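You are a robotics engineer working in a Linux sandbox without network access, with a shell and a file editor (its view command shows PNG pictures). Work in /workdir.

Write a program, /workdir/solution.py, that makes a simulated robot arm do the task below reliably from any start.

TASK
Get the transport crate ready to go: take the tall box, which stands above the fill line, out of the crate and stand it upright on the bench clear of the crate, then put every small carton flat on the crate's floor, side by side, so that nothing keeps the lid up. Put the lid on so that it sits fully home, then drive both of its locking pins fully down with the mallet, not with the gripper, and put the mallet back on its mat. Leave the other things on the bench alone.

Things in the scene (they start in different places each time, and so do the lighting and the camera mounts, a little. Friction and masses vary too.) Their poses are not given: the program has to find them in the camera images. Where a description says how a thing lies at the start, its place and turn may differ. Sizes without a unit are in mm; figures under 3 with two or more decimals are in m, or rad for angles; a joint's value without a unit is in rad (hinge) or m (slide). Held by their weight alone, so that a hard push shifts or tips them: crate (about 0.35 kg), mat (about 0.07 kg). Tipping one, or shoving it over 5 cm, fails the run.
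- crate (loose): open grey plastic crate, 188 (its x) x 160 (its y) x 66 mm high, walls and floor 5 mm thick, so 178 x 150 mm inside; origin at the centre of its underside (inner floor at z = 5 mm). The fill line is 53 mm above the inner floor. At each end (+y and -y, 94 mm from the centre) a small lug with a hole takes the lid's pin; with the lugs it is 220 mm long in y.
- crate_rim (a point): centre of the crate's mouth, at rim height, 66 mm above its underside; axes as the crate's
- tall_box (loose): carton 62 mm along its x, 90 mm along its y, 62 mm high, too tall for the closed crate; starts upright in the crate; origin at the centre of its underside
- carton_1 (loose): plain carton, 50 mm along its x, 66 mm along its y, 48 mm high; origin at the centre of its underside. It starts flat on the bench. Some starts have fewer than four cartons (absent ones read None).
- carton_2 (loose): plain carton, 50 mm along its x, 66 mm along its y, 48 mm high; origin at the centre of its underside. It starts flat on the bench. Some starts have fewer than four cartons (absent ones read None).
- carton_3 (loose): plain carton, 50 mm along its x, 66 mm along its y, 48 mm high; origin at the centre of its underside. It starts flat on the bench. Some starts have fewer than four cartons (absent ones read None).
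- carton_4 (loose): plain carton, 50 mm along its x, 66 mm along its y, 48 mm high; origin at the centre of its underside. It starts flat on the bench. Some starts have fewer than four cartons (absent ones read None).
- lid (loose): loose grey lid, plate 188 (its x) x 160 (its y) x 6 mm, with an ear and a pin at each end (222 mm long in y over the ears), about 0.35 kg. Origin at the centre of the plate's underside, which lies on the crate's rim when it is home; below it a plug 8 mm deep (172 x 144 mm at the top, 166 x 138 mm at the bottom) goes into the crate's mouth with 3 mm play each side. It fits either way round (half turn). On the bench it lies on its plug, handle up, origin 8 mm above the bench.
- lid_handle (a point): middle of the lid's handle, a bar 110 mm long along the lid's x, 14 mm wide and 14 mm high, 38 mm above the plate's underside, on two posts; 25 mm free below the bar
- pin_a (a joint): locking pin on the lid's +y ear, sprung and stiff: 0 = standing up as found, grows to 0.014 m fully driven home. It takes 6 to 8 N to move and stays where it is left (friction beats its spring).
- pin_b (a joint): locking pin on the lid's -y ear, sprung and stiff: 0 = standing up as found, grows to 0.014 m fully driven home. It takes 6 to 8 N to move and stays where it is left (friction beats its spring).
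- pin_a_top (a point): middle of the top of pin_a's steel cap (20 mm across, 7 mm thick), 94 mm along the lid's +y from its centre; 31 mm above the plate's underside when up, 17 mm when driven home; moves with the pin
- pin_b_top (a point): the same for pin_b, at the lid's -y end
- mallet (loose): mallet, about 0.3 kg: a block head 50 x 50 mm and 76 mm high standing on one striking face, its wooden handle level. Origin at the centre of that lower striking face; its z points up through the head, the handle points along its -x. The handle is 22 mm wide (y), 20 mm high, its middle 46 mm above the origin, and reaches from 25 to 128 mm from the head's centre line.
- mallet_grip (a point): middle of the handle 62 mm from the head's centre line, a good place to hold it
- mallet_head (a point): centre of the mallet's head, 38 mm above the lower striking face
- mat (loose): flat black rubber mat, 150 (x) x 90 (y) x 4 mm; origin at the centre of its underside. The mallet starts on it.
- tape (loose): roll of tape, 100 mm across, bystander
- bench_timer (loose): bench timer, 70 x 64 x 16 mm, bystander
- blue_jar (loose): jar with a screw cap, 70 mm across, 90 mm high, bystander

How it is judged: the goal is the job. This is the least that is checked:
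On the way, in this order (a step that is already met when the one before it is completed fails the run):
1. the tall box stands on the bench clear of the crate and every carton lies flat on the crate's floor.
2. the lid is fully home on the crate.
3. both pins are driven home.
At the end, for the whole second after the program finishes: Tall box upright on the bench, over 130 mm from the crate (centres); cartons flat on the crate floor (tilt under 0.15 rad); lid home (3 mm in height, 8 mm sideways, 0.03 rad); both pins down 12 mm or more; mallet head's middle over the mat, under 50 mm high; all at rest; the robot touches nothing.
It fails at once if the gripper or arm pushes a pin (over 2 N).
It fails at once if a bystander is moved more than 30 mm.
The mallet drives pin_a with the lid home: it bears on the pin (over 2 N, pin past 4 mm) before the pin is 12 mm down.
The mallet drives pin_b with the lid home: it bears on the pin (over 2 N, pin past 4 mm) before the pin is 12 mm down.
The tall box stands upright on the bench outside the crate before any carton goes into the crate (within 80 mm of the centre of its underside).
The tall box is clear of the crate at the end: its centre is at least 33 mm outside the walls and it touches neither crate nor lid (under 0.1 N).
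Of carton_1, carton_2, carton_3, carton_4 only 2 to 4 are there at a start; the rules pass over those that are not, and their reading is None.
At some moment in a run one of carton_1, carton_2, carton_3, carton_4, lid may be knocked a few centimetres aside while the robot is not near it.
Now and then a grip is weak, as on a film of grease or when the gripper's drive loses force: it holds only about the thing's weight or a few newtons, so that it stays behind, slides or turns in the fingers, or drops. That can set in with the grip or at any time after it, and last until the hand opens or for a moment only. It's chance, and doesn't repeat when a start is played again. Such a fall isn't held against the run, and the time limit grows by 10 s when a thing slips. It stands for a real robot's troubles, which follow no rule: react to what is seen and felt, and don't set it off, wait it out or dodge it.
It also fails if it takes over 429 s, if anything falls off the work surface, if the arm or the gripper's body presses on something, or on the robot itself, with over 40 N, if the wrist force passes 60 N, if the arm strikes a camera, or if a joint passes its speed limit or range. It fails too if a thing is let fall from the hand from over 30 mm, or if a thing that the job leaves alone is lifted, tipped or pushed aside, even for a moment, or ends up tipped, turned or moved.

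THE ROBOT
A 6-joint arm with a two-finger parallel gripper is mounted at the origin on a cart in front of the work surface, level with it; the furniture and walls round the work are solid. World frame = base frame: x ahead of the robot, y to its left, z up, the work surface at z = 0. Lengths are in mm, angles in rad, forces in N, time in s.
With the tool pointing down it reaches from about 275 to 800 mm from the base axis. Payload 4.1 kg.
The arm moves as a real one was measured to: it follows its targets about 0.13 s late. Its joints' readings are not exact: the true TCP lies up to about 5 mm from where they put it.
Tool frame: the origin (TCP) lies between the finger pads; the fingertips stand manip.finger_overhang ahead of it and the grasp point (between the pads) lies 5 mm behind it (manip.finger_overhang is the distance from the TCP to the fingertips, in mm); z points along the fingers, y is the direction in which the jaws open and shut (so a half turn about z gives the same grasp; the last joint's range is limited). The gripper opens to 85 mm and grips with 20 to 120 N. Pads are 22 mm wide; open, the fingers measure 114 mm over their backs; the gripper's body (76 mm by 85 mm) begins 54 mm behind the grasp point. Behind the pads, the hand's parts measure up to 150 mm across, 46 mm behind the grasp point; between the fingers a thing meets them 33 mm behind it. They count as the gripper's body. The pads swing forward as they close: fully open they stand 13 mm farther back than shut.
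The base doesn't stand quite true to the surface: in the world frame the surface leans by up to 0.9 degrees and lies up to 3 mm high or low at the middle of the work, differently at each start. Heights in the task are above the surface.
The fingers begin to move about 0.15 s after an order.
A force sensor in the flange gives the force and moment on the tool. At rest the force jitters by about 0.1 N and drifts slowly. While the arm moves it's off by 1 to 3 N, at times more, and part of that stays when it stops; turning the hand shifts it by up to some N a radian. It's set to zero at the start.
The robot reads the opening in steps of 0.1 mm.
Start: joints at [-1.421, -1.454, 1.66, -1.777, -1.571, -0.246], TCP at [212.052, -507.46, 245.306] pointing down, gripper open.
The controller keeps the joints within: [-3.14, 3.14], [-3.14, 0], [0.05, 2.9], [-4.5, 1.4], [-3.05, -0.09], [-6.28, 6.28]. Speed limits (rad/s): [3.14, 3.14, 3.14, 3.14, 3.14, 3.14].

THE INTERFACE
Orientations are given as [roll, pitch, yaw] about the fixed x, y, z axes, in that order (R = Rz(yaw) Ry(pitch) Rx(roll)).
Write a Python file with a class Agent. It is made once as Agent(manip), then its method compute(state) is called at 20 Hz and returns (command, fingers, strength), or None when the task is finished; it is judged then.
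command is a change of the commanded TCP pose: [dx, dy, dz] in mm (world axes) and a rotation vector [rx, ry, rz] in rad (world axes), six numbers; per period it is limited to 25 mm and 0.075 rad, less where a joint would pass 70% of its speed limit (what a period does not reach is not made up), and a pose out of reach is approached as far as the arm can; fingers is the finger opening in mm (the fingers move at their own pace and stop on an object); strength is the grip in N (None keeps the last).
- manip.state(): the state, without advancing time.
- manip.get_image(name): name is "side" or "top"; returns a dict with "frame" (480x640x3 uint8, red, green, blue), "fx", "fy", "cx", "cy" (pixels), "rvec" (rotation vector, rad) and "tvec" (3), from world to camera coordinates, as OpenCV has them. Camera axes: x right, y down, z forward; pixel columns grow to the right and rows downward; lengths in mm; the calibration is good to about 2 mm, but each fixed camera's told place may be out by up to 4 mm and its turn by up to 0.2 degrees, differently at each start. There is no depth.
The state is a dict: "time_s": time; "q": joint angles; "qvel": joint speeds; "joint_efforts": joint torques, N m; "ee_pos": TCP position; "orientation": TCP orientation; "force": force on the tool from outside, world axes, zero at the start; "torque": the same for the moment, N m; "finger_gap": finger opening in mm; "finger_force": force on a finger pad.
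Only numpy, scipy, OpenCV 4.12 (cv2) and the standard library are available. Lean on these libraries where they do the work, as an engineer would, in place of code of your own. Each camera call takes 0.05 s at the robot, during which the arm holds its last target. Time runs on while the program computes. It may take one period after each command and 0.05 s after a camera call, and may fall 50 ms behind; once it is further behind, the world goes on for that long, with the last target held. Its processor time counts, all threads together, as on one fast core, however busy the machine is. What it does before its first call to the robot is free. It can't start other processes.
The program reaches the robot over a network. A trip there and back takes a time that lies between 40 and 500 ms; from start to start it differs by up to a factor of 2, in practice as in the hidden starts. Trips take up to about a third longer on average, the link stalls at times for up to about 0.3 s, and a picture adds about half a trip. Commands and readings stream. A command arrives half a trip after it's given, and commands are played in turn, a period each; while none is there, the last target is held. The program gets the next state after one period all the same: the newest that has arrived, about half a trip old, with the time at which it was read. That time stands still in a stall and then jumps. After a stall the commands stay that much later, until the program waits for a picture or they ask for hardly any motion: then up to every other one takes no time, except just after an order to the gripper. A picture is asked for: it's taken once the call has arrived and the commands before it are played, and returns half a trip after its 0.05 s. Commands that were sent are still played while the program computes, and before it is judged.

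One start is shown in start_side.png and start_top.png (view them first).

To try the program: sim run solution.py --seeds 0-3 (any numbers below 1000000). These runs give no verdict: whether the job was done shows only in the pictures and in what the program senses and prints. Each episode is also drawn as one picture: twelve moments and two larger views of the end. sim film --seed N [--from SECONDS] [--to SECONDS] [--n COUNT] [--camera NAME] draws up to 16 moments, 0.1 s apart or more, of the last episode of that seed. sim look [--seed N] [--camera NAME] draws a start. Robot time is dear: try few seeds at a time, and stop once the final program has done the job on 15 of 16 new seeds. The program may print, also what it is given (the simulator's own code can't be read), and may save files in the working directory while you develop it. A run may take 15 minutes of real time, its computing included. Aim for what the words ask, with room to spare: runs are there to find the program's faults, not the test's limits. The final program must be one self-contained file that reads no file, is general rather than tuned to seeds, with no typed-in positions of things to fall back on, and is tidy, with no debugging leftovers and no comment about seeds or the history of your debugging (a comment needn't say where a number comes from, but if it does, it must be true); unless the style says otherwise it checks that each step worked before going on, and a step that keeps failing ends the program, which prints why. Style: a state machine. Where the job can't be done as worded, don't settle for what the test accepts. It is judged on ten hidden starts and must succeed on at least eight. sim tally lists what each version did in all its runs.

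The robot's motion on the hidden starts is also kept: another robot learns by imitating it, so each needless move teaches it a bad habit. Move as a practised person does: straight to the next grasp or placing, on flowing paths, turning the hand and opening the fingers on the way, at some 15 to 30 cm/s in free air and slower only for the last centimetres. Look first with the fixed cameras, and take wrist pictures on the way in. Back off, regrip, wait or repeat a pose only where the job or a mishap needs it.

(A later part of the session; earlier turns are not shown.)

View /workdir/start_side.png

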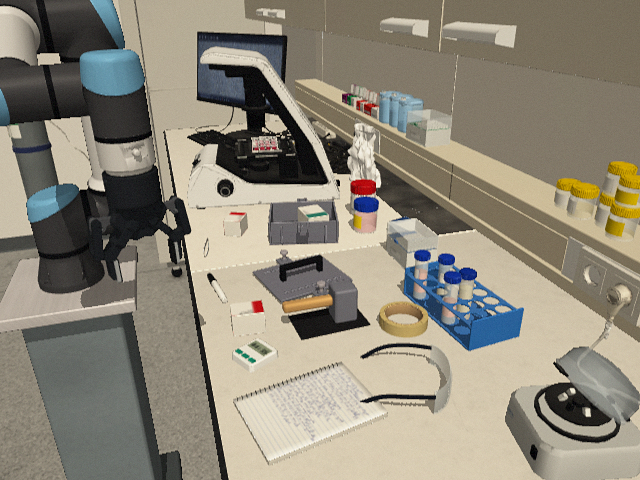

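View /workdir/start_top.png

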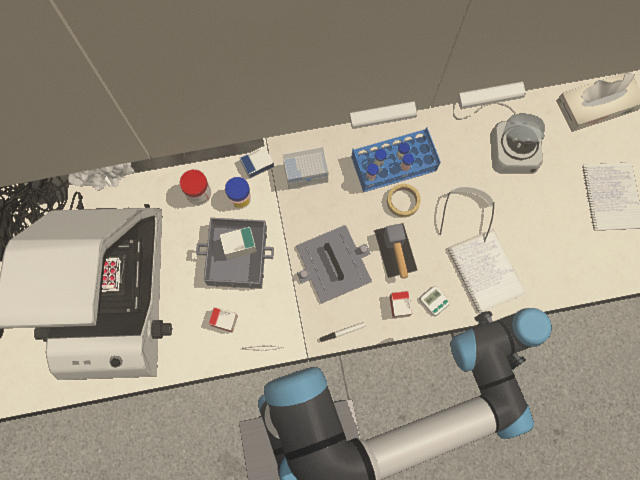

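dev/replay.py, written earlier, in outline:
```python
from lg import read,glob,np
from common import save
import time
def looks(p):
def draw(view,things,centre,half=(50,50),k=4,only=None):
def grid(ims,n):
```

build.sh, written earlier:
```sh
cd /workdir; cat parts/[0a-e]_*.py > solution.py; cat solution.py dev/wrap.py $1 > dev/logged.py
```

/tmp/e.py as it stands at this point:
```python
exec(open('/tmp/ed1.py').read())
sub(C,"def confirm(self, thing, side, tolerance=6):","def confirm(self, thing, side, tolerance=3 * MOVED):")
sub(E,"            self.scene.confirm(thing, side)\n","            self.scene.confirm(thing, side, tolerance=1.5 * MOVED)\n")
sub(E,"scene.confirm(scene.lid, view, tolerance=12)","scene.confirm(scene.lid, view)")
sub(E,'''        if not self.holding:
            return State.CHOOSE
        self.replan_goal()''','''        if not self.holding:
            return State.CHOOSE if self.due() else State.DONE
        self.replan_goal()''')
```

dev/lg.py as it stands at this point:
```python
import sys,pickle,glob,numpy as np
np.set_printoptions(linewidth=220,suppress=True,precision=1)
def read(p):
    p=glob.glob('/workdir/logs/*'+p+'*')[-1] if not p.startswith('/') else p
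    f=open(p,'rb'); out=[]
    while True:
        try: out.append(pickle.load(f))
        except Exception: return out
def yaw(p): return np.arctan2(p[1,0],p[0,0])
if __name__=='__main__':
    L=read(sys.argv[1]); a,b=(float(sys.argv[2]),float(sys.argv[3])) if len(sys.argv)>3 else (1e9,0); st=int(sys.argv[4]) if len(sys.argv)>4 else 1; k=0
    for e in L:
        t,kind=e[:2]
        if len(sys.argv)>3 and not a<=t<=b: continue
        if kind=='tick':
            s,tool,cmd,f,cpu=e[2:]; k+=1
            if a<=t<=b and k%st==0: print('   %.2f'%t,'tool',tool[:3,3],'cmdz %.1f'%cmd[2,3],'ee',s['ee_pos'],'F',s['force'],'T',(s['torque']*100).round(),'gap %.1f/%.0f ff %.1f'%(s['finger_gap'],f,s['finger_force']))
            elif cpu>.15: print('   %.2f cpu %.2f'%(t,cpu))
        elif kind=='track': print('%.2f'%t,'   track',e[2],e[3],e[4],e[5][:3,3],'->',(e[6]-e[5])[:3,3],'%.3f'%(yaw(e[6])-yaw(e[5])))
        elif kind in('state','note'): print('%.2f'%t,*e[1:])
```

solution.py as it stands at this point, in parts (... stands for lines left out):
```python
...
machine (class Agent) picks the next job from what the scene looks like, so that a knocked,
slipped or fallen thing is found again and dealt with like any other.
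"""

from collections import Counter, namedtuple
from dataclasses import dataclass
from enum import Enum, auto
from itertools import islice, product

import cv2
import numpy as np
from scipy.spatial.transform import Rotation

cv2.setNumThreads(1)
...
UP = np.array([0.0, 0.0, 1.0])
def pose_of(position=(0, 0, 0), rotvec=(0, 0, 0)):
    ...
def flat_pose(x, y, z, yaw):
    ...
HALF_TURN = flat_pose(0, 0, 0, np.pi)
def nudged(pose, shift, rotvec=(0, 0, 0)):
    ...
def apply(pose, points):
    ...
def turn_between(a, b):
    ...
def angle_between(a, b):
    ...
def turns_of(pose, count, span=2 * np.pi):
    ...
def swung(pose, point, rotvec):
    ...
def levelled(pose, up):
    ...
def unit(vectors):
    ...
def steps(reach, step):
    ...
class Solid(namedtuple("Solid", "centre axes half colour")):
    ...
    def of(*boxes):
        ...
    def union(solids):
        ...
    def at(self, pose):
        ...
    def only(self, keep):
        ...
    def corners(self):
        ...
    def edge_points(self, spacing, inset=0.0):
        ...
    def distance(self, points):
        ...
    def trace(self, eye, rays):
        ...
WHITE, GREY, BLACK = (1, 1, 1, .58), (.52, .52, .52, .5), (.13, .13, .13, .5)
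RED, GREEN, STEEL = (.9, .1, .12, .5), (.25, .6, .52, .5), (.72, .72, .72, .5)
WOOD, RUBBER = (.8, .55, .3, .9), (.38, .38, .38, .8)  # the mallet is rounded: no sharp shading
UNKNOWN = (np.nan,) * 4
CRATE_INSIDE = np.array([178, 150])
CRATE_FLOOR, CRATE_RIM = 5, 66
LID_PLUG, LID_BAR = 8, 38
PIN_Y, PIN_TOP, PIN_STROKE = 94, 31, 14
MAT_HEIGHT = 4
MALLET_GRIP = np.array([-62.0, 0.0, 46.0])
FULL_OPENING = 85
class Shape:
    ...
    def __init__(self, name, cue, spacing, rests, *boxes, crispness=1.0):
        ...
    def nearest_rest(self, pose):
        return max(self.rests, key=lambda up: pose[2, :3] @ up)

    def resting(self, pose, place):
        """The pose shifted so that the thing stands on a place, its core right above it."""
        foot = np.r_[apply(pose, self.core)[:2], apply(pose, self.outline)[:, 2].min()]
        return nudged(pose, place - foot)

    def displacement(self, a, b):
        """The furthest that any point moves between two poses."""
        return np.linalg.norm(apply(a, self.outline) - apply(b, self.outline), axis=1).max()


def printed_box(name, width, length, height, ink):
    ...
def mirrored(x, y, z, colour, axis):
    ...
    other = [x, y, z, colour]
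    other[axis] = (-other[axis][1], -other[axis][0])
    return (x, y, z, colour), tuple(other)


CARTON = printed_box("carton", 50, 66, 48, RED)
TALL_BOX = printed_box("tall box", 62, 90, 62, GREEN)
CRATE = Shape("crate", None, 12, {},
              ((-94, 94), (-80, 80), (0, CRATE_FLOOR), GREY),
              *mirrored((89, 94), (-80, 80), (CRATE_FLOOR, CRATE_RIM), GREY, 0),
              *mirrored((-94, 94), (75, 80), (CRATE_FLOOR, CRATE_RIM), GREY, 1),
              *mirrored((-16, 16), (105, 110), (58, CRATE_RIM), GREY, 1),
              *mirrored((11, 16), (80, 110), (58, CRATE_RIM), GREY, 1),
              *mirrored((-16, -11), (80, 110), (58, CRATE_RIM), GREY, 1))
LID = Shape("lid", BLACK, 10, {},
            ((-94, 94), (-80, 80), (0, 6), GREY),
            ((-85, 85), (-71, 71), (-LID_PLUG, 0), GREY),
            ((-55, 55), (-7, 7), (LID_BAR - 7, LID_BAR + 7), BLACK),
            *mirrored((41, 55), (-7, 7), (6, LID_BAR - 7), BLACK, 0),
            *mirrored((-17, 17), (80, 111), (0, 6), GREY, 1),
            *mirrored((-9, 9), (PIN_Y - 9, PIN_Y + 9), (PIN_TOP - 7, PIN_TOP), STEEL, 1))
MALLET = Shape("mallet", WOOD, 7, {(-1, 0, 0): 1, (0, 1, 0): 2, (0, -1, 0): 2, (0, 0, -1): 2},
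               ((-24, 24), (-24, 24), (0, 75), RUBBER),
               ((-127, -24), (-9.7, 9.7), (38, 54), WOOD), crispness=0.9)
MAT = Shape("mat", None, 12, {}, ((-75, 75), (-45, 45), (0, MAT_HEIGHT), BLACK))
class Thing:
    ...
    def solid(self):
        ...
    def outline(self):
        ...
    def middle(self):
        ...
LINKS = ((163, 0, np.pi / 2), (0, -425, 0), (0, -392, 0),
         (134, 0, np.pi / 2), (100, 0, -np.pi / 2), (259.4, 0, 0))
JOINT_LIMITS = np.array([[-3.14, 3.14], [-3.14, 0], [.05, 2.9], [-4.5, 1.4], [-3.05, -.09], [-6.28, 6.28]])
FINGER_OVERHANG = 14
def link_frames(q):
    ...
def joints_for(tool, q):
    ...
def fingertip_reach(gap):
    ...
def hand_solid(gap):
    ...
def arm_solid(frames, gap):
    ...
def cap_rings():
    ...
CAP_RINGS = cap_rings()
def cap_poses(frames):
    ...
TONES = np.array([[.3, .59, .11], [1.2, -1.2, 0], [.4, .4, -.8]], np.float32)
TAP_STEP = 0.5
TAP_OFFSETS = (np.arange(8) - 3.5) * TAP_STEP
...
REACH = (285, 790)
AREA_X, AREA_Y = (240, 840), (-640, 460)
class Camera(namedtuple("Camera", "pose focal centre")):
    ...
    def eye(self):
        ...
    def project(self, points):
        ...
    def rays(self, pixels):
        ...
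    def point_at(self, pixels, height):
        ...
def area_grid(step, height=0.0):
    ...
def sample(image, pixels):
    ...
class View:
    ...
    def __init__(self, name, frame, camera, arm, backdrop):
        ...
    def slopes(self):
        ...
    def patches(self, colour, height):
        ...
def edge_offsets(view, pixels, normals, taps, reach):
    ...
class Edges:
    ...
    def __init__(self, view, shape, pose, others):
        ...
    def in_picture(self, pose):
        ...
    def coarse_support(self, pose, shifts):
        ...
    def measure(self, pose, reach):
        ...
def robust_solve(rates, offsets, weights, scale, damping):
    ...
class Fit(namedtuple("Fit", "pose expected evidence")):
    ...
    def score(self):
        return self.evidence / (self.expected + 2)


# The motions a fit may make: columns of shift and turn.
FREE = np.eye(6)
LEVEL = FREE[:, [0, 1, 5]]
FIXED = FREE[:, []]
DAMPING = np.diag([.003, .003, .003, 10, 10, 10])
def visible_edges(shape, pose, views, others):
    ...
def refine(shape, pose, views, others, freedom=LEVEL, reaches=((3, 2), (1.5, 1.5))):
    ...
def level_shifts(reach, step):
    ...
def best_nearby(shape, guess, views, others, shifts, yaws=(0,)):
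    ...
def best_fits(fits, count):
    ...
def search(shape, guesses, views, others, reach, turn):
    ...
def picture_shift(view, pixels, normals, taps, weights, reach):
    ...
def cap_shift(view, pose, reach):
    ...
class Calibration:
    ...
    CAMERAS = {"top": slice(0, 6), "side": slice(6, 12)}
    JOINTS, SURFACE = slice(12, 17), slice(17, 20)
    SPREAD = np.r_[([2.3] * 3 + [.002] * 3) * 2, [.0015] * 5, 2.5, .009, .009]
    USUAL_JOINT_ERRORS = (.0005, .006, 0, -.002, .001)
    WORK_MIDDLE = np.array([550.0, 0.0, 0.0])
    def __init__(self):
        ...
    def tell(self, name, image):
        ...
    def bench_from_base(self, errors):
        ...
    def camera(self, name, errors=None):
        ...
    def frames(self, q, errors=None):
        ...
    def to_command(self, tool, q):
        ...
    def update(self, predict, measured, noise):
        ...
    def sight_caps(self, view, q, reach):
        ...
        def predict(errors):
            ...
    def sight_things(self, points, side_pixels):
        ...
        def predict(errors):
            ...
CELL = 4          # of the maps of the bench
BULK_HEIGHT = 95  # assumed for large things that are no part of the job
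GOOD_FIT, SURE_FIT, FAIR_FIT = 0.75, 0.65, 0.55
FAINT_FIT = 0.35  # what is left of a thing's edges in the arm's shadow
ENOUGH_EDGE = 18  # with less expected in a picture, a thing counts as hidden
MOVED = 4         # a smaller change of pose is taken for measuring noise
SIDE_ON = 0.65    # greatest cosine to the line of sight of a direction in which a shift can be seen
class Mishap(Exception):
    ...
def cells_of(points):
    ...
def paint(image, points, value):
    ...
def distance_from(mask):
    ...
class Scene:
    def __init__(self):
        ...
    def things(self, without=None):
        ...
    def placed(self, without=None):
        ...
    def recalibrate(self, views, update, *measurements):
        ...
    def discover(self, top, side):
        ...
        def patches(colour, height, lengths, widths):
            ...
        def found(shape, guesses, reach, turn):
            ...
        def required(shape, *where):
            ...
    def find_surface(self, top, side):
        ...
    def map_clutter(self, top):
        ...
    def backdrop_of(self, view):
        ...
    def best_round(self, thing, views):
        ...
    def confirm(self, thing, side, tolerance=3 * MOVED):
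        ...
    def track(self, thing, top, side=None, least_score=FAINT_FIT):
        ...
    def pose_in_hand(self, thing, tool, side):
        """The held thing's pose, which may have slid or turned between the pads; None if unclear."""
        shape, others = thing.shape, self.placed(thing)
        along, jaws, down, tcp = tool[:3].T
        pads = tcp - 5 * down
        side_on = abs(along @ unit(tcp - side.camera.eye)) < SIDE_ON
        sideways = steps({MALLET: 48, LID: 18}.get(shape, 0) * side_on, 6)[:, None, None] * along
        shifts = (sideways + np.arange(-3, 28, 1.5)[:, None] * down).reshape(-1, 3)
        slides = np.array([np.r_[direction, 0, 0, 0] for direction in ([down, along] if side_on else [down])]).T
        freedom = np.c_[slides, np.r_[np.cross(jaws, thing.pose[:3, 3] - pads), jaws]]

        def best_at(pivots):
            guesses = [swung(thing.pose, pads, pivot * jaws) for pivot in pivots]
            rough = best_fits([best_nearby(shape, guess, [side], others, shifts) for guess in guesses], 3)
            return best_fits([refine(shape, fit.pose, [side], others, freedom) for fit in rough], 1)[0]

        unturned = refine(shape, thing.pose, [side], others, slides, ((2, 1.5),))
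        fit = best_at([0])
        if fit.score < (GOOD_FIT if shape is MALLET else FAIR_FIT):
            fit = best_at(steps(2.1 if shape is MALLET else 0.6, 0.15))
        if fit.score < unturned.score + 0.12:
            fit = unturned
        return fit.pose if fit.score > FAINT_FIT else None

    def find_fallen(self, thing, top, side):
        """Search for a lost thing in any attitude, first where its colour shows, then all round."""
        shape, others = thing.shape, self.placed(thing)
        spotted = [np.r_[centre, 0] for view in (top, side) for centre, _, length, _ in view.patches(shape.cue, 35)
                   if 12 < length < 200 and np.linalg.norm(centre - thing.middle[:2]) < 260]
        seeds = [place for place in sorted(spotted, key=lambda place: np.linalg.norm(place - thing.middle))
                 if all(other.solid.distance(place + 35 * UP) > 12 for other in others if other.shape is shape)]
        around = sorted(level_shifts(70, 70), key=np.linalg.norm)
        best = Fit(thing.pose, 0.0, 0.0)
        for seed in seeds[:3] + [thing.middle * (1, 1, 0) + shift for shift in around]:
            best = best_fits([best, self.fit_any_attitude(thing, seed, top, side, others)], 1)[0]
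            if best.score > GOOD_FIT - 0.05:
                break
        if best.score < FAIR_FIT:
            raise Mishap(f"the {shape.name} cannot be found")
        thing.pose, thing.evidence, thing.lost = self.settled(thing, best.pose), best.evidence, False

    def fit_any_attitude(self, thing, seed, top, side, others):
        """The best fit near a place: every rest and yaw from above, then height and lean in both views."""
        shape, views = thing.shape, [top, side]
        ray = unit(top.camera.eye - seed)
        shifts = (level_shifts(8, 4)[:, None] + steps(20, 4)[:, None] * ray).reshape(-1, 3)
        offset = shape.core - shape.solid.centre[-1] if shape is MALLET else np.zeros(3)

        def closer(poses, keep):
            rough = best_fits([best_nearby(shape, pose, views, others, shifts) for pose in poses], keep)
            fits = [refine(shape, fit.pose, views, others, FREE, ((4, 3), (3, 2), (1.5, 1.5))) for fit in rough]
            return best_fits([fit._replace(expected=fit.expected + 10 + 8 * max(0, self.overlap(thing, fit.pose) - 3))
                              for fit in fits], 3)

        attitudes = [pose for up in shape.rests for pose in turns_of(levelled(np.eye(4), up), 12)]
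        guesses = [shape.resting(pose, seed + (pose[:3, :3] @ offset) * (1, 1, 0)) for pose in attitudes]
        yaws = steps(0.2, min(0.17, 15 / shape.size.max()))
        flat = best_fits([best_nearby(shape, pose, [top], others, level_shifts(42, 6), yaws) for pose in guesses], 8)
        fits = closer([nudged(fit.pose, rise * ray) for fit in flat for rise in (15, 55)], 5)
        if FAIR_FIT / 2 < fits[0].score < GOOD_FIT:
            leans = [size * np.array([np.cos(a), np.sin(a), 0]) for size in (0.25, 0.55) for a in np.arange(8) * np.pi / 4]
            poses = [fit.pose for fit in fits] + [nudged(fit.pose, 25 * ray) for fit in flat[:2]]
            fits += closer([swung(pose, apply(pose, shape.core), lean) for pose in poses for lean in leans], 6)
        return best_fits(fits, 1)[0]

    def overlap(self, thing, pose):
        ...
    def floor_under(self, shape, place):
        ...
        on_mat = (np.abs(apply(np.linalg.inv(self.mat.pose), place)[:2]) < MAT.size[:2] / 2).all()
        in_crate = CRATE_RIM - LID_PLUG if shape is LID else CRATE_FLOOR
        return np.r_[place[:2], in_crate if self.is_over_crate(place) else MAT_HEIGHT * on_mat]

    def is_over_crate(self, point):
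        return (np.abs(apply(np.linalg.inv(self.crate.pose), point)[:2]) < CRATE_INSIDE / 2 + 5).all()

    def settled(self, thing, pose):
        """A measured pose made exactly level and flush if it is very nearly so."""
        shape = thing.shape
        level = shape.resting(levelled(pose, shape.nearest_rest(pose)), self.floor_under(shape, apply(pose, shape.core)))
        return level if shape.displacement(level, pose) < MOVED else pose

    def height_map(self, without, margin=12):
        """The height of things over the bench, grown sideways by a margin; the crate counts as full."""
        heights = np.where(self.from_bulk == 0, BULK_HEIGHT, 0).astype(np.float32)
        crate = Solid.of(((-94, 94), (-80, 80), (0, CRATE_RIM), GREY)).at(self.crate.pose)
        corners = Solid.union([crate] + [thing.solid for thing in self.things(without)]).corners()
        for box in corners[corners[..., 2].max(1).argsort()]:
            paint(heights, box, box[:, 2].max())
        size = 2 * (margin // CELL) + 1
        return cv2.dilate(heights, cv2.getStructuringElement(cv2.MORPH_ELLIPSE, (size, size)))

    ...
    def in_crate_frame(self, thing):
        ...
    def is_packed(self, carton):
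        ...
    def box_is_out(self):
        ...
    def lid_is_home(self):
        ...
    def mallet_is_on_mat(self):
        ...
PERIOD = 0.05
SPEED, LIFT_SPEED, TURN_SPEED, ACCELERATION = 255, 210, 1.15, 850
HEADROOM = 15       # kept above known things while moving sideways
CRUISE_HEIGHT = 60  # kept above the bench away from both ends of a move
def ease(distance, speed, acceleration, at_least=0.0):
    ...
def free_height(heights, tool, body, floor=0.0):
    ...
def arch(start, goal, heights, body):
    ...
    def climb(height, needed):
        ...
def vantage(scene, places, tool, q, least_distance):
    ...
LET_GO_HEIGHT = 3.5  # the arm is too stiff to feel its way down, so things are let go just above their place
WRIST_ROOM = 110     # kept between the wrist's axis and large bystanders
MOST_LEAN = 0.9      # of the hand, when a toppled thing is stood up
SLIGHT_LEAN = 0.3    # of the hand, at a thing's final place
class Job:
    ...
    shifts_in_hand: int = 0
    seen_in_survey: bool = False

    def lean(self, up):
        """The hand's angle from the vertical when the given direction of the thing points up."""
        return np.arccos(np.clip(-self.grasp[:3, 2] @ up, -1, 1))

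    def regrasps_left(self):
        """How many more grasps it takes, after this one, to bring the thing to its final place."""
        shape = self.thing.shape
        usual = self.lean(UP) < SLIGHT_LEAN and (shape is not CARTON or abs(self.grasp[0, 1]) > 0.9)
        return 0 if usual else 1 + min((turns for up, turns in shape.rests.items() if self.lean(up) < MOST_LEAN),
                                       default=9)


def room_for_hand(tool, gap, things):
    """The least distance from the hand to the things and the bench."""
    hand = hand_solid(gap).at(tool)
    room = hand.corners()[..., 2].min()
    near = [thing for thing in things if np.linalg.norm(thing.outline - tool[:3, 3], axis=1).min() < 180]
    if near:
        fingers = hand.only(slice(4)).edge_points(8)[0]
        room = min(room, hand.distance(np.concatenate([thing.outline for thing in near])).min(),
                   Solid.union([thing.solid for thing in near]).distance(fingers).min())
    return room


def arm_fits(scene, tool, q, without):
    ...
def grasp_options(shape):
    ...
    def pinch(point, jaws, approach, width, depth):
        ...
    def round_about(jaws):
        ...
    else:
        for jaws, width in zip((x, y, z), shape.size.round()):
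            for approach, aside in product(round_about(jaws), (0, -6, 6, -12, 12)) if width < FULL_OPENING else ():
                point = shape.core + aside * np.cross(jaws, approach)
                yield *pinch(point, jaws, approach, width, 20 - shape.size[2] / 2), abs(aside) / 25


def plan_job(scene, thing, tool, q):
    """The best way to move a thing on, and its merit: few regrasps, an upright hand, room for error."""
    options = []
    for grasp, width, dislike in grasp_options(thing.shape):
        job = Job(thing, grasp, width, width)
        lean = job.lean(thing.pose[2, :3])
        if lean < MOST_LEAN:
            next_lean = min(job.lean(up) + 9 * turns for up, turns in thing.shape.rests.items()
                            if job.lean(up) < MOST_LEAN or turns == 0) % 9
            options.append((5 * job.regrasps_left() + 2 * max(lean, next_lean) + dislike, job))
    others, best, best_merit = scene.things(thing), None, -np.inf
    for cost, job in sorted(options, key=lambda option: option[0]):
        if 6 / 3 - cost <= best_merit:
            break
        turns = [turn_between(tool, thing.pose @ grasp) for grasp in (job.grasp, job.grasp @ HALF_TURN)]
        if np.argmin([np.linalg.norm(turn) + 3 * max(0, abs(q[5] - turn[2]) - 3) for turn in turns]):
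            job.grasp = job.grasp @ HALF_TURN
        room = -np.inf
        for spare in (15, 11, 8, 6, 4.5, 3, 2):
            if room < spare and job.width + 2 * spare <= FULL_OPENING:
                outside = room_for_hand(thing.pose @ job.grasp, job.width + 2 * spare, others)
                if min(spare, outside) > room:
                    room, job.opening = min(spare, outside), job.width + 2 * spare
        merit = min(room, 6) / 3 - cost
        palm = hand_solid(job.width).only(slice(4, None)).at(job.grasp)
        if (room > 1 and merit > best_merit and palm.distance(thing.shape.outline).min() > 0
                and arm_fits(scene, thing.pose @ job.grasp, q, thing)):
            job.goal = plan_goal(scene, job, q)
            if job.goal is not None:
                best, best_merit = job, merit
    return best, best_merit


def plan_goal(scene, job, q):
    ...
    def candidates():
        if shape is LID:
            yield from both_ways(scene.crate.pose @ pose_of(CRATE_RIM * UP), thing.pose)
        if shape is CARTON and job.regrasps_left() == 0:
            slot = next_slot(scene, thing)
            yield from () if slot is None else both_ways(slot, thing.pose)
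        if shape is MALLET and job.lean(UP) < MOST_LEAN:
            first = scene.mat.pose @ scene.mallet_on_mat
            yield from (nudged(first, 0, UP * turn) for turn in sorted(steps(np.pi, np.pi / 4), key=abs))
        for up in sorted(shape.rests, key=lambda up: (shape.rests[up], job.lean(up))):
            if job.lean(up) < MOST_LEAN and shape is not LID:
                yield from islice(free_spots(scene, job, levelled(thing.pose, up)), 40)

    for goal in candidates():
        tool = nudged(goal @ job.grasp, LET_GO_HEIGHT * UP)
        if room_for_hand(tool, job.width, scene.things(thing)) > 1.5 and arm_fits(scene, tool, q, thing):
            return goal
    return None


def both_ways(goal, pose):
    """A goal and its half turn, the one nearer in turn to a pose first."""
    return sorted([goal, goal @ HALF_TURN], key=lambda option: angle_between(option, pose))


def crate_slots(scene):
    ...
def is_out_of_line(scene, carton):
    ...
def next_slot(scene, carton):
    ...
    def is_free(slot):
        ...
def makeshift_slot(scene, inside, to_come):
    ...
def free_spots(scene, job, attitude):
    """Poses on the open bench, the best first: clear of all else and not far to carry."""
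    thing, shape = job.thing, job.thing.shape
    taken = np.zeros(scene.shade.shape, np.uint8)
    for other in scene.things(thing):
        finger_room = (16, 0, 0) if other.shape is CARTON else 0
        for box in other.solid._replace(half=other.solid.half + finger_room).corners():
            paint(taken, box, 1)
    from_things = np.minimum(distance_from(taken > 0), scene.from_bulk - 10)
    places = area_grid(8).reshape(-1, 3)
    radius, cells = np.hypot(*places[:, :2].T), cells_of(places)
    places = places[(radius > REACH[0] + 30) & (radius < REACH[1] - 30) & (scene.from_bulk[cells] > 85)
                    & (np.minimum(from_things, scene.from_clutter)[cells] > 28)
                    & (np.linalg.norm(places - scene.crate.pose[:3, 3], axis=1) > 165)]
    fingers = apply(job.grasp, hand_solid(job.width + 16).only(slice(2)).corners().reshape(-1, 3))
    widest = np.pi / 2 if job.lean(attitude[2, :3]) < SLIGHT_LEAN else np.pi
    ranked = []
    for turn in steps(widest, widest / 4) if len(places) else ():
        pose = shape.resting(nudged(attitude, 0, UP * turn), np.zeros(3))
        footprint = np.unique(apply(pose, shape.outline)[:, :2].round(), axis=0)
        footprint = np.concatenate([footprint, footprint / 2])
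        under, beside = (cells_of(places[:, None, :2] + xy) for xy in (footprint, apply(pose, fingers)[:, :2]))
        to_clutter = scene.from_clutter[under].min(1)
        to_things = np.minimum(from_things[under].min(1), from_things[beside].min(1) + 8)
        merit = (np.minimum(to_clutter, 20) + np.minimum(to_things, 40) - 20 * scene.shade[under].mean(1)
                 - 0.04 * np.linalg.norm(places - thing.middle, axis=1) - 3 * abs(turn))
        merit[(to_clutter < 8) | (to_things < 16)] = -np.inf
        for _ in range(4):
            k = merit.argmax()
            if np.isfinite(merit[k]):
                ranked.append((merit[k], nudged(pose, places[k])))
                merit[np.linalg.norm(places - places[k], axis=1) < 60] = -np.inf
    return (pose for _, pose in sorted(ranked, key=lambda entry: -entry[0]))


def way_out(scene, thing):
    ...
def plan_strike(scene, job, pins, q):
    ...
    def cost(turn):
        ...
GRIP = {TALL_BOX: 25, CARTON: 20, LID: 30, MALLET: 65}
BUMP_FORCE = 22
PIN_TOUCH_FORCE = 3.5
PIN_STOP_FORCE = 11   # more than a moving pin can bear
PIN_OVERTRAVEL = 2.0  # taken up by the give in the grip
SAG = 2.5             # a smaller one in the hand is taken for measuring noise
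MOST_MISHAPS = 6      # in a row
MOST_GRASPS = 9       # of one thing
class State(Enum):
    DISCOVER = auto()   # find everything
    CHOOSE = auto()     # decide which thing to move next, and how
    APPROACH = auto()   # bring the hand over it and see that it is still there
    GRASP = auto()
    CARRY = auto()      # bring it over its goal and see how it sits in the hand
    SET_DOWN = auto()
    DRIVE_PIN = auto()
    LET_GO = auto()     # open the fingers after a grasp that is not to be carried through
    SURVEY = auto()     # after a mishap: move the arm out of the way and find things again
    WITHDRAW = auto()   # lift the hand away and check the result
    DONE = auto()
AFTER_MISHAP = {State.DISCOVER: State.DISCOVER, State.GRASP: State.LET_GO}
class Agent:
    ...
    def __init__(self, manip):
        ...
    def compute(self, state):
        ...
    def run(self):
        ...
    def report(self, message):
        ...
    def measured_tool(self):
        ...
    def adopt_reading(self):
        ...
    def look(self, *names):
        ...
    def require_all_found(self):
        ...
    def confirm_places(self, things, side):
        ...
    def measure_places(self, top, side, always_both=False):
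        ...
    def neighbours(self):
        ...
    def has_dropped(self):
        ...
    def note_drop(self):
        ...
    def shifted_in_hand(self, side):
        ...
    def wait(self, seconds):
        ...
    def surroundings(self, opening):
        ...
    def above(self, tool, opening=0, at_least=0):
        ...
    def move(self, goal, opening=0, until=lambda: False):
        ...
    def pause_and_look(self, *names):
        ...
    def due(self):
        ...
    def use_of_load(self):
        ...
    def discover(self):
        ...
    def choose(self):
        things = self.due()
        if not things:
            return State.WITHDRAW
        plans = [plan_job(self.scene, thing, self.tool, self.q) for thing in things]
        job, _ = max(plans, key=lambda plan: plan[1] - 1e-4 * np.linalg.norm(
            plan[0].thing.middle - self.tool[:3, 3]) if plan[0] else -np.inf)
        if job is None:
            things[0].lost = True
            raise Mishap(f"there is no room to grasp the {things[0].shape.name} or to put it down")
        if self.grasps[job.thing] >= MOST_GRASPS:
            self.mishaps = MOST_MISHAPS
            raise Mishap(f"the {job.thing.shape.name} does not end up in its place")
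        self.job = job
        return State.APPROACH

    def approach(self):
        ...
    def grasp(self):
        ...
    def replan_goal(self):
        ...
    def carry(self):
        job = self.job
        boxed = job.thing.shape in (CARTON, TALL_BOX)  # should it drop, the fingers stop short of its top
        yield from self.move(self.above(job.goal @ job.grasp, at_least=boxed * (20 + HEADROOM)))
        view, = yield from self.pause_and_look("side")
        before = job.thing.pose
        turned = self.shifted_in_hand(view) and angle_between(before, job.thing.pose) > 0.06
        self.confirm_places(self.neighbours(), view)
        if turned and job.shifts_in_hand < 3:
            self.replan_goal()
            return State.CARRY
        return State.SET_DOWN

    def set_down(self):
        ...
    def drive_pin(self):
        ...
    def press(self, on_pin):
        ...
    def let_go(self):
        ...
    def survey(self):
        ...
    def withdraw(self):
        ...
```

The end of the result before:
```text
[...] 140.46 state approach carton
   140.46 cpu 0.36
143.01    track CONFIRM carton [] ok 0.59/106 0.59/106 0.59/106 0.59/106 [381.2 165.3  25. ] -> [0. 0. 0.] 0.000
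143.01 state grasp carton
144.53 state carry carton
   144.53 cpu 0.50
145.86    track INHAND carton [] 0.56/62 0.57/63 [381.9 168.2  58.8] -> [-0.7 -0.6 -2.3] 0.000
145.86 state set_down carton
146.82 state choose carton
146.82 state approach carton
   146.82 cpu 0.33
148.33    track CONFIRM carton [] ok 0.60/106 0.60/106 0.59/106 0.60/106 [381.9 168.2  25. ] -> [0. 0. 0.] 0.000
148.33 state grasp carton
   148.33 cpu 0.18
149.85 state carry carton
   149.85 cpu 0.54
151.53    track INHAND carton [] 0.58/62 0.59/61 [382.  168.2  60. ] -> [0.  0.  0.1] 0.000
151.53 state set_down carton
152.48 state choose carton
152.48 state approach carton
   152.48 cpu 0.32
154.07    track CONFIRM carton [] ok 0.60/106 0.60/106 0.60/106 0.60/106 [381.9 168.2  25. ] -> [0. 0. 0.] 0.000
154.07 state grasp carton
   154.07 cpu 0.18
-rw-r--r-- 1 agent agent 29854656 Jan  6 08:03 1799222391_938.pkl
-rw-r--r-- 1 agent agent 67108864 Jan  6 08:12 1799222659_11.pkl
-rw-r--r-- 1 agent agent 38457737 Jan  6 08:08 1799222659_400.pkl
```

```bash
cd /workdir/dev; export OMP_NUM_THREADS=1 OPENBLAS_NUM_THREADS=1; cat > t_x.py <<'E'
from replay import *
np.set_printoptions(precision=2)
ims=[]
L=read('659_11')
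for t,st,V,things,job,cal,tool in looks('659_11'):
    if any(abs(t-a)<.2 for a in (62.33,70.2,76.75,91.56)):
        c=[x for x in things[5:]]
        for v in V: ims.append(draw(v,things,np.array([560,150 if t<75 else 30,40.]),(60,45),5,only=c))
    if abs(t-148.33)<.2:
        sc=scene_of(things,cal); th=[c for c in sc.cartons if not sc.is_packed(c)][0]; print(th.pose)
        q=np.array([e for e in L if e[1]=='tick' and e[0]>t][0][2]['q'])
        j,m=plan_job(sc,th,tool,q); print(m,j.grasp,j.goal,j.lean(UP),j.lean(th.pose[2,:3]))
        for g in free_spots(sc,j,levelled(th.pose,UP)):
            T=nudged(g@j.grasp,3.5*UP); print(g[:3,3],T[:3,2],round(room_for_hand(T,j.width,sc.things(th)),1),arm_fits(sc,T,q,th))
save('h',grid(ims,3))
E
python t_x.py
```

View /workdir/pics/h.png

```text
[[  0.    -0.66   0.75 381.93]
 [  0.     0.75   0.66 168.2 ]
 [ -1.     0.     0.    25.  ]
 [  0.     0.     0.     1.  ]]
-10.356194490192344 [[ -0.38   0.     0.92 -10.58]
 [  0.     1.    -0.     0.  ]
 [ -0.92   0.    -0.38  28.38]
 [  0.     0.     0.     1.  ]] [[  0.    -0.66   0.75 381.94]
 [  0.     0.75   0.66 168.2 ]
 [ -1.     0.     0.    25.  ]
 [  0.     0.     0.     1.  ]] 1.1780972450961722 0.3926990158573915
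[400. 184.   0.] [ 0.7   0.61 -0.38] 18.9 False
[344. 208.   0.] [ 0.7   0.61 -0.38] 18.9 False
[400. 120.   0.] [ 0.7   0.61 -0.38] 18.9 False
[400. 184.   0.] [ 0.92 -0.06 -0.38] 18.9 False
[400. 184.   0.] [ 0.06  0.92 -0.38] 18.9 True
[344. 160.   0.] [ 0.06  0.92 -0.38] 18.9 True
[344. 208.   0.] [ 0.92 -0.06 -0.38] 18.9 False
[424.  64.   0.] [ 0.7   0.61 -0.38] 18.9 False
[352. 224.   0.] [ 0.06  0.92 -0.38] 18.9 True
[400. 120.   0.] [ 0.92 -0.06 -0.38] 18.9 False
[408. 120.   0.] [ 0.06  0.92 -0.38] 18.9 True
[400. 184.   0.] [ 0.61 -0.7  -0.38] 18.9 True
[384. 176.   0.] [-0.61  0.7  -0.38] -15.6 False
[344. 208.   0.] [ 0.61 -0.7  -0.38] 18.9 True
[424.  64.   0.] [ 0.92 -0.06 -0.38] 18.9 False
[360. 232.   0.] [-0.61  0.7  -0.38] -3.7 False
[408. 120.   0.] [ 0.61 -0.7  -0.38] 18.9 True
[400. 184.   0.] [-0.92  0.06 -0.38] -32.7 False
[384. 184.   0.] [-0.06 -0.92 -0.38] 18.9 False
[344. 208.   0.] [-0.92  0.06 -0.38] -20.5 False
[400. 120.   0.] [-0.92  0.06 -0.38] -35.1 False
[408.  56.   0.] [ 0.61 -0.7  -0.38] 18.9 False
[400.  48.   0.] [-0.61  0.7  -0.38] 18.9 True
[384. 184.   0.] [-0.7  -0.61 -0.38] -15.5 False
[384. 184.   0.] [-0.7  -0.61 -0.38] -15.5 False
[400.  96.   0.] [-0.06 -0.92 -0.38] 11.6 False
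[448.   8.   0.] [-0.61  0.7  -0.38] 18.9 True
[400.  56.   0.] [-0.92  0.06 -0.38] -18.7 False
[344. 232.   0.] [-0.7  -0.61 -0.38] 18.9 False
[344. 232.   0.] [-0.7  -0.61 -0.38] 18.9 False
[400.  32.   0.] [-0.06 -0.92 -0.38] 18.9 False
[336. 224.   0.] [-0.06 -0.92 -0.38] 18.9 False
[408.  64.   0.] [-0.7  -0.61 -0.38] -32.0 False
[408.  64.   0.] [-0.7  -0.61 -0.38] -32.0 False
[456.  24.   0.] [-0.7  -0.61 -0.38] -32.7 False
[456.  24.   0.] [-0.7  -0.61 -0.38] -32.7 False
```

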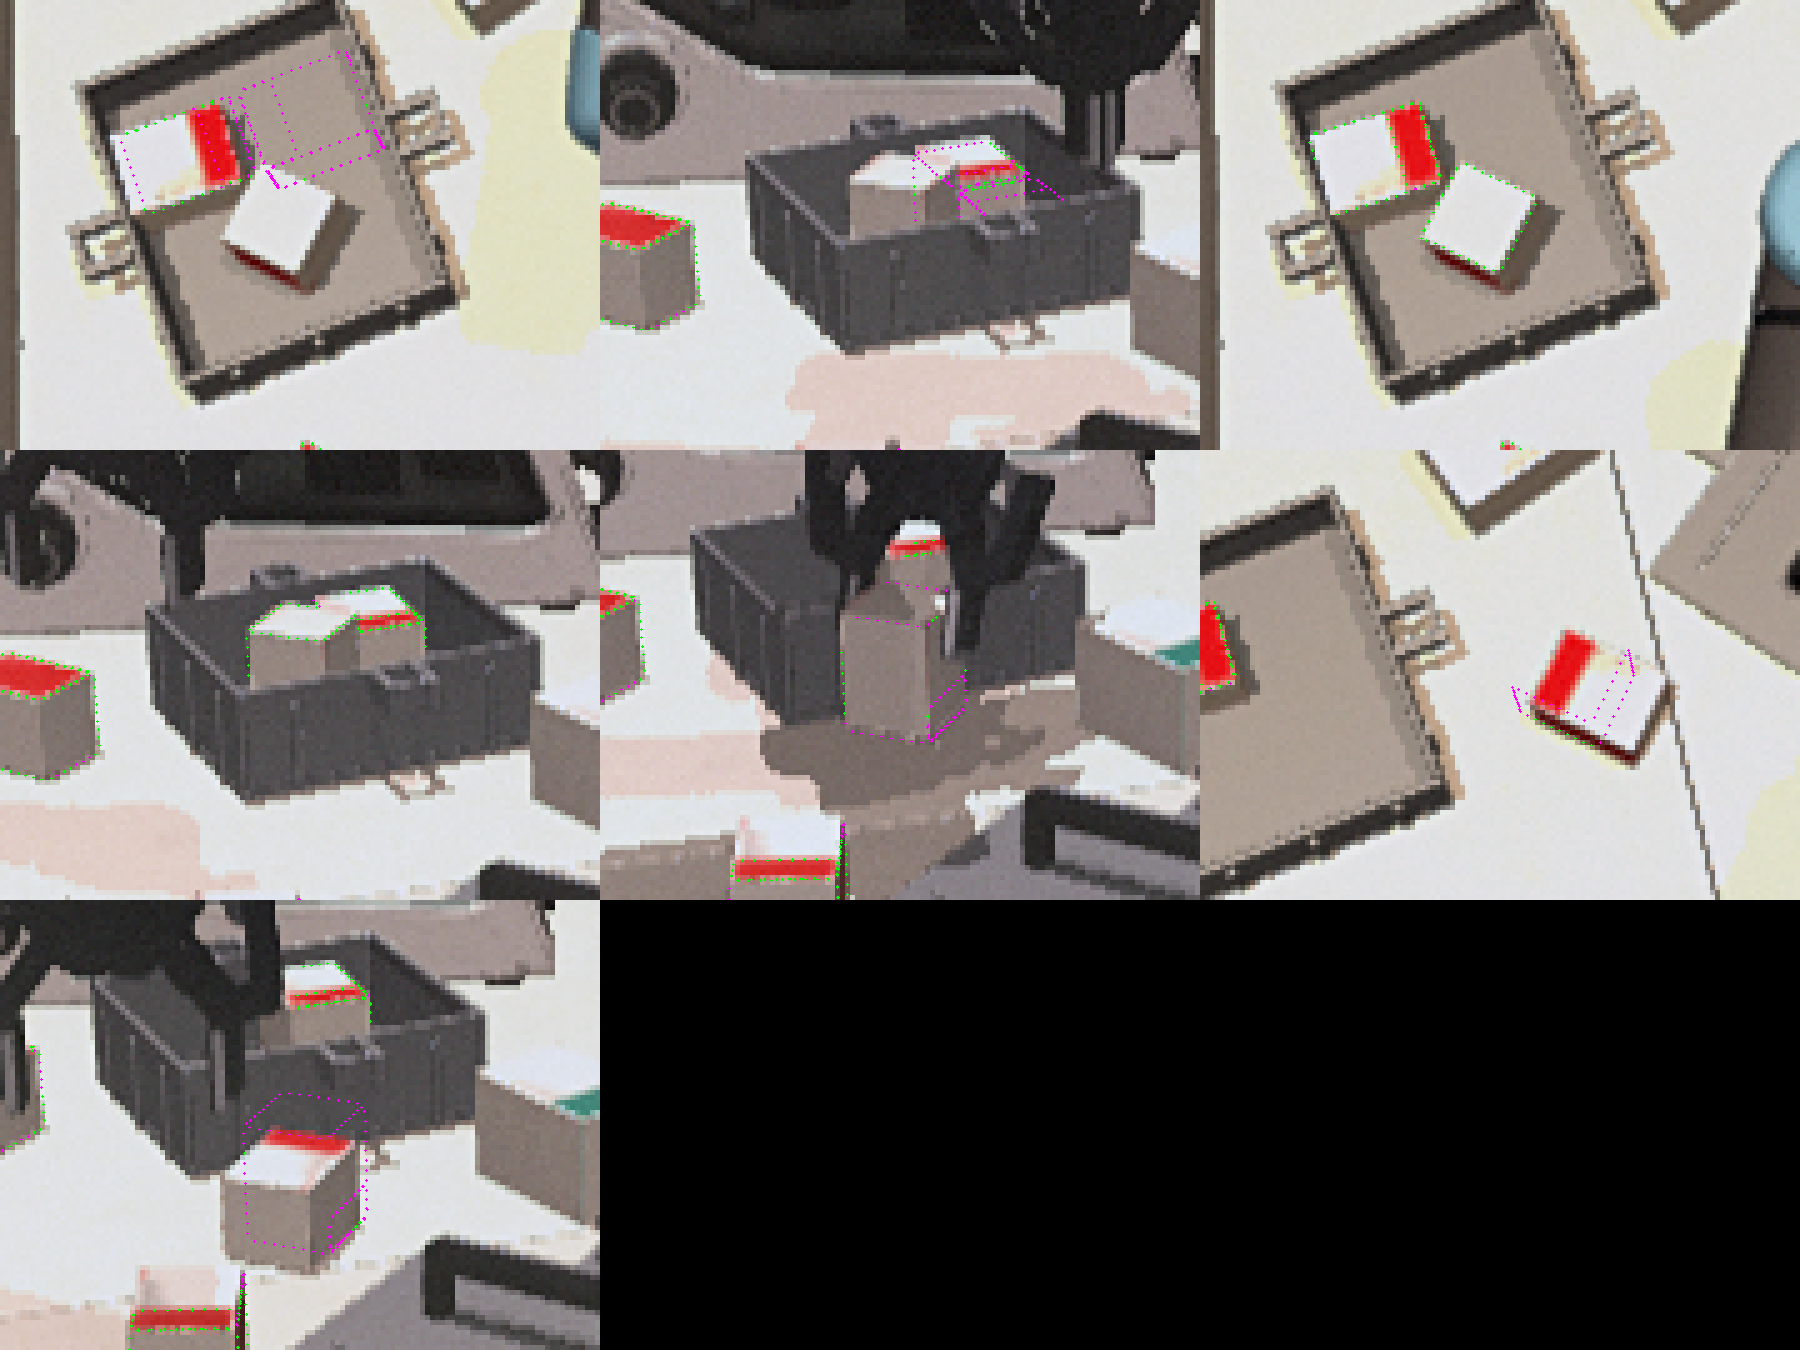

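```bash
cd /workdir; cat > /tmp/e.py <<'E'
exec(open('/tmp/ed1.py').read())
sub(A,'''    def displacement(self, a, b):''','''    def look_alikes(self, pose):
        """The poses in which a box fills nearly the same space, so that only its print tells them apart."""
        turns = [pose_of(rotvec=(0, k * np.pi / 2, 0)) @ flip for k in range(4) for flip in (np.eye(4), HALF_TURN)]
        return [pose @ pose_of(self.core) @ turn @ pose_of(-self.core) for turn in turns]

    def displacement(self, a, b):''')
sub(A,'''CRATE = Shape("crate"''','''BOXES = CARTON, TALL_BOX
CRATE = Shape("crate"''')
sub(B,'''        return self.evidence / (self.expected + 2)
''','''        return self.evidence / (self.expected + 2)

    @property
    def balance(self):
        """Edge that is found, less edge that is missing."""
        return 2 * self.evidence - self.expected
''')
sub(C,'''        if fit.score < unturned.score + 0.12:
            fit = unturned
        return''','''        if fit.score < unturned.score + 0.12:
            fit = unturned
        if fit.score < FAINT_FIT and shape in BOXES:
            fit = best_fits([refine(shape, pose, [side], others, slides) for pose in shape.look_alikes(thing.pose)], 1)[0]
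        return''')
sub(C,'''            best = best_fits([best, self.fit_any_attitude(thing, seed, top, side, others)], 1)[0]
''','''            fit = self.fit_any_attitude(thing, seed, top, side, others)
            if shape in BOXES and fit.score > FAINT_FIT:
                fit = max((self.fit_freely(thing, pose, [top, side]) for pose in shape.look_alikes(fit.pose)),
                          key=lambda option: option.balance)
            best = best_fits([best, fit], 1)[0]
''')
sub(C,'''        thing.pose, thing.evidence, thing.lost = self.settled(thing, best.pose), best.evidence, False
''','''        thing.pose, thing.evidence, thing.lost = best.pose, best.evidence, False
        if not self.is_perched(thing):
            thing.pose = self.lying_flush(thing)

    def fit_freely(self, thing, guess, views):
        """A fit in all six freedoms; it is marked down for showing little, and for reaching into something."""
        fit = refine(thing.shape, guess, views, self.placed(thing), FREE, ((4, 3), (3, 2), (1.5, 1.5)))
        return fit._replace(expected=fit.expected + 10 + 8 * max(0, self.overlap(thing, fit.pose) - 3))
''')
between(C,"            fits = [refine(shape, fit.pose, views, others, FREE, ((4, 3)","        attitudes =",'''            return best_fits([self.fit_freely(thing, fit.pose, views) for fit in rough], 3)

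''')
between(C,"    def settled(","    def height_map",'''    def lying_flush(self, thing):
        """The nearest pose in which a thing lies level on what is below it."""
        level = levelled(thing.pose, thing.shape.nearest_rest(thing.pose))
        return thing.shape.resting(level, self.floor_under(thing.shape, thing.middle))

    def is_perched(self, thing):
        """Whether a thing lies on or leans against another."""
        return thing.shape.displacement(self.lying_flush(thing), thing.pose) > MOVED

''')
between(D,"def plan_job(","        turns = [turn_between",'''def jobs_for(thing, pose):
    """The ways of grasping a thing at a pose with their costs, cheapest first: few regrasps, an upright hand."""
    options = []
    for grasp, width, dislike in grasp_options(thing.shape):
        job = Job(thing, grasp, width, width)
        lean = job.lean(pose[2, :3])
        if lean < MOST_LEAN:
            next_lean = job.lean(job.possible_rests()[0]) if job.possible_rests() else MOST_LEAN
            options.append((5 * job.regrasps_left() + 2 * max(lean, next_lean) + dislike, job))
    return sorted(options, key=lambda option: option[0])


def plan_job(scene, thing, tool, q):
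    """The best way to move a thing on, and its merit: a cheap grasp with room for error."""
    others, best, best_merit = scene.things(thing), None, -np.inf
    for cost, job in jobs_for(thing, thing.pose):
        if 2 - cost <= best_merit:
            break
''')
sub(D,"merit = min(room, 6) / 3 - cost","merit = min(room / 3, 2) - cost")
between(D,"    def regrasps_left","def room_for_hand",'''    def possible_rests(self):
        """The ways in which the thing can be set down as it is held, the nearest to upright first."""
        rests = self.thing.shape.rests
        return sorted((up for up in rests if self.lean(up) < MOST_LEAN), key=lambda up: (rests[up], self.lean(up)))

    def regrasps_left(self):
        """How many more grasps it takes, after this one, to bring the thing to its final place."""
        shape = self.thing.shape
        if self.lean(UP) < SLIGHT_LEAN and (shape is not CARTON or abs(self.grasp[0, 1]) > 0.9):
            return 0
        return 1 + min((shape.rests[up] for up in self.possible_rests()), default=len(shape.rests))


''')
between(D,"        for up in sorted(shape.rests, key=lambda up: (shape.rests[up]","def both_ways",'''        for up in job.possible_rests() if shape is not LID else ():
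            yield from free_spots(scene, job, levelled(thing.pose, up))

    def hand_fits(tool, gap, room):
        return room_for_hand(tool, gap, scene.things(thing)) > room and arm_fits(scene, tool, q, thing)

    def leads_on(goal):
        """Whether from there one of the best few grasps can bring the thing nearer to upright."""
        left = shape.rests[shape.nearest_rest(goal)]
        return left == 0 or any(then.regrasps_left() <= left and hand_fits(goal @ then.grasp, then.width + 12, 4)
                                for _, then in jobs_for(thing, goal)[:4])

    return next((goal for goal in candidates()
                 if hand_fits(nudged(goal @ job.grasp, LET_GO_HEIGHT * UP), job.width, 1.5) and leads_on(goal)), None)


''')
sub(D,"widest = np.pi / 2 if job.lean(attitude[2, :3]) < SLIGHT_LEAN else np.pi","widest = np.pi / 2 if job.lean(UP) < SLIGHT_LEAN else np.pi")
sub(A,"from itertools import islice, product","from itertools import product")
between(E,"        plans = [plan_job","        if job is None:",'''        job, best = None, -np.inf
        for thing in things:
            plan, merit = plan_job(self.scene, thing, self.tool, self.q)
            merit += 20 * self.scene.is_perched(thing) - 1e-4 * np.linalg.norm(thing.middle - self.tool[:3, 3])
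            if merit > best:
                job, best = plan, merit
''')
sub(E,"boxed = job.thing.shape in (CARTON, TALL_BOX)  #","boxed = job.thing.shape in BOXES  #")
sub('/workdir/dev/wrap.py','''        _pk.dump(''','''        if self.f.tell() > 6e7: self.f = open(self.f.name + '+', 'wb')
        _pk.dump(''')
sub('/workdir/dev/lg.py','''glob.glob('/workdir/logs/*'+p+'*')[-1]''','''glob.glob('/workdir/logs/*'+p+'*.pkl')[-1]''')
sub('/workdir/dev/lg.py','''except Exception: return out''','''except Exception: return out+(read(p+'+') if glob.glob(p+'+') else [])''')
E
python /tmp/e.py; sh build.sh; python -m pyflakes solution.py; cd dev; export OMP_NUM_THREADS=1 OPENBLAS_NUM_THREADS=1;  cat > t_x.py <<'E'
from replay import *
np.set_printoptions(precision=2)
ims=[]
L=read('659_11')
for t,st,V,things,job,cal,tool in looks('659_11'):
    if st=='survey':
        sc=scene_of(things,cal)
        for th in [x for x in things if x.lost]:
            t0=time.process_time(); sc.find_fallen(th,*V); print(t,th.shape.name,th.pose[2,:3],th.middle,th.evidence,time.process_time()-t0)
            for v in V: ims.append(draw(v,things,th.middle,(45,36),4,only=[th]))
    if abs(t-148.33)<.2:
        sc=scene_of(things,cal); th=[c for c in sc.cartons if not sc.is_packed(c)][0]; print(th.pose)
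        q=np.array([e for e in L if e[1]=='tick' and e[0]>t][0][2]['q'])
        t0=time.process_time();j,m=plan_job(sc,th,tool,q); print(m,j.grasp,j.goal,j.lean(UP),j.lean(th.pose[2,:3]),time.process_time()-t0)
        th.pose=j.goal; j,m=plan_job(sc,th,tool,q); print(m,j.grasp,j.goal)
save('h',grid(ims,4))
E
python t_x.py
```

View /workdir/pics/h.png

```text
11.525 tall box [-0. -0.  1.] [616.7  148.56  36.  ] 127.79201136698157 1.508609436
27.3417 carton [-0. -0.  1.] [519.31 -23.12  24.  ] 137.3641028343848 1.1570031070000004
36.1167 carton [-1.  0.  0.] [557.73 197.52  30.  ] 179.54934463337003 1.1995961489999996
62.325 carton [-0. -1.  0.] [562.74 161.02  38.  ] 80.6067168760788 6.417862100000001
70.2 carton [-0. -1.  0.] [562.71 161.14  38.  ] 80.92630787047057 0.9746064680000011
91.5583 carton [-0.  0.  1.] [540.25 -21.92  24.  ] 188.09602534885406 1.1710061280000001
100.55 carton [-0.02  0.52  0.86] [565.38  24.85  64.46] 134.46099131620298 2.2009496839999994
111.4917 carton [-0. -0. -1.] [588.91 -15.61  24.1 ] 161.24870737212808 1.201105794
[[  0.    -0.66   0.75 381.93]
 [  0.     0.75   0.66 168.2 ]
 [ -1.     0.     0.    25.  ]
 [  0.     0.     0.     1.  ]]
-8.000000204314428 [[  0.     0.     1.   -11.46]
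 [  0.     1.     0.     0.  ]
 [ -1.     0.     0.    24.  ]
 [  0.     0.     0.     1.  ]] [[  0.     0.07   1.   320.05]
 [  0.     1.    -0.07 209.6 ]
 [ -1.     0.     0.    25.  ]
 [  0.     0.     0.     1.  ]] 1.5707963267948968 1.0215721428991925e-07 0.9165348589999986
-4.570796326794897 [[-0.71  0.    0.71 -8.1 ]
 [ 0.    1.   -0.    0.  ]
 [-0.71  0.   -0.71 32.1 ]
 [ 0.    0.    0.    1.  ]] [[  1.     0.07  -0.   400.  ]
 [ -0.07   1.    -0.   184.  ]
 [  0.     0.     1.     0.  ]
 [  0.     0.     0.     1.  ]]
```

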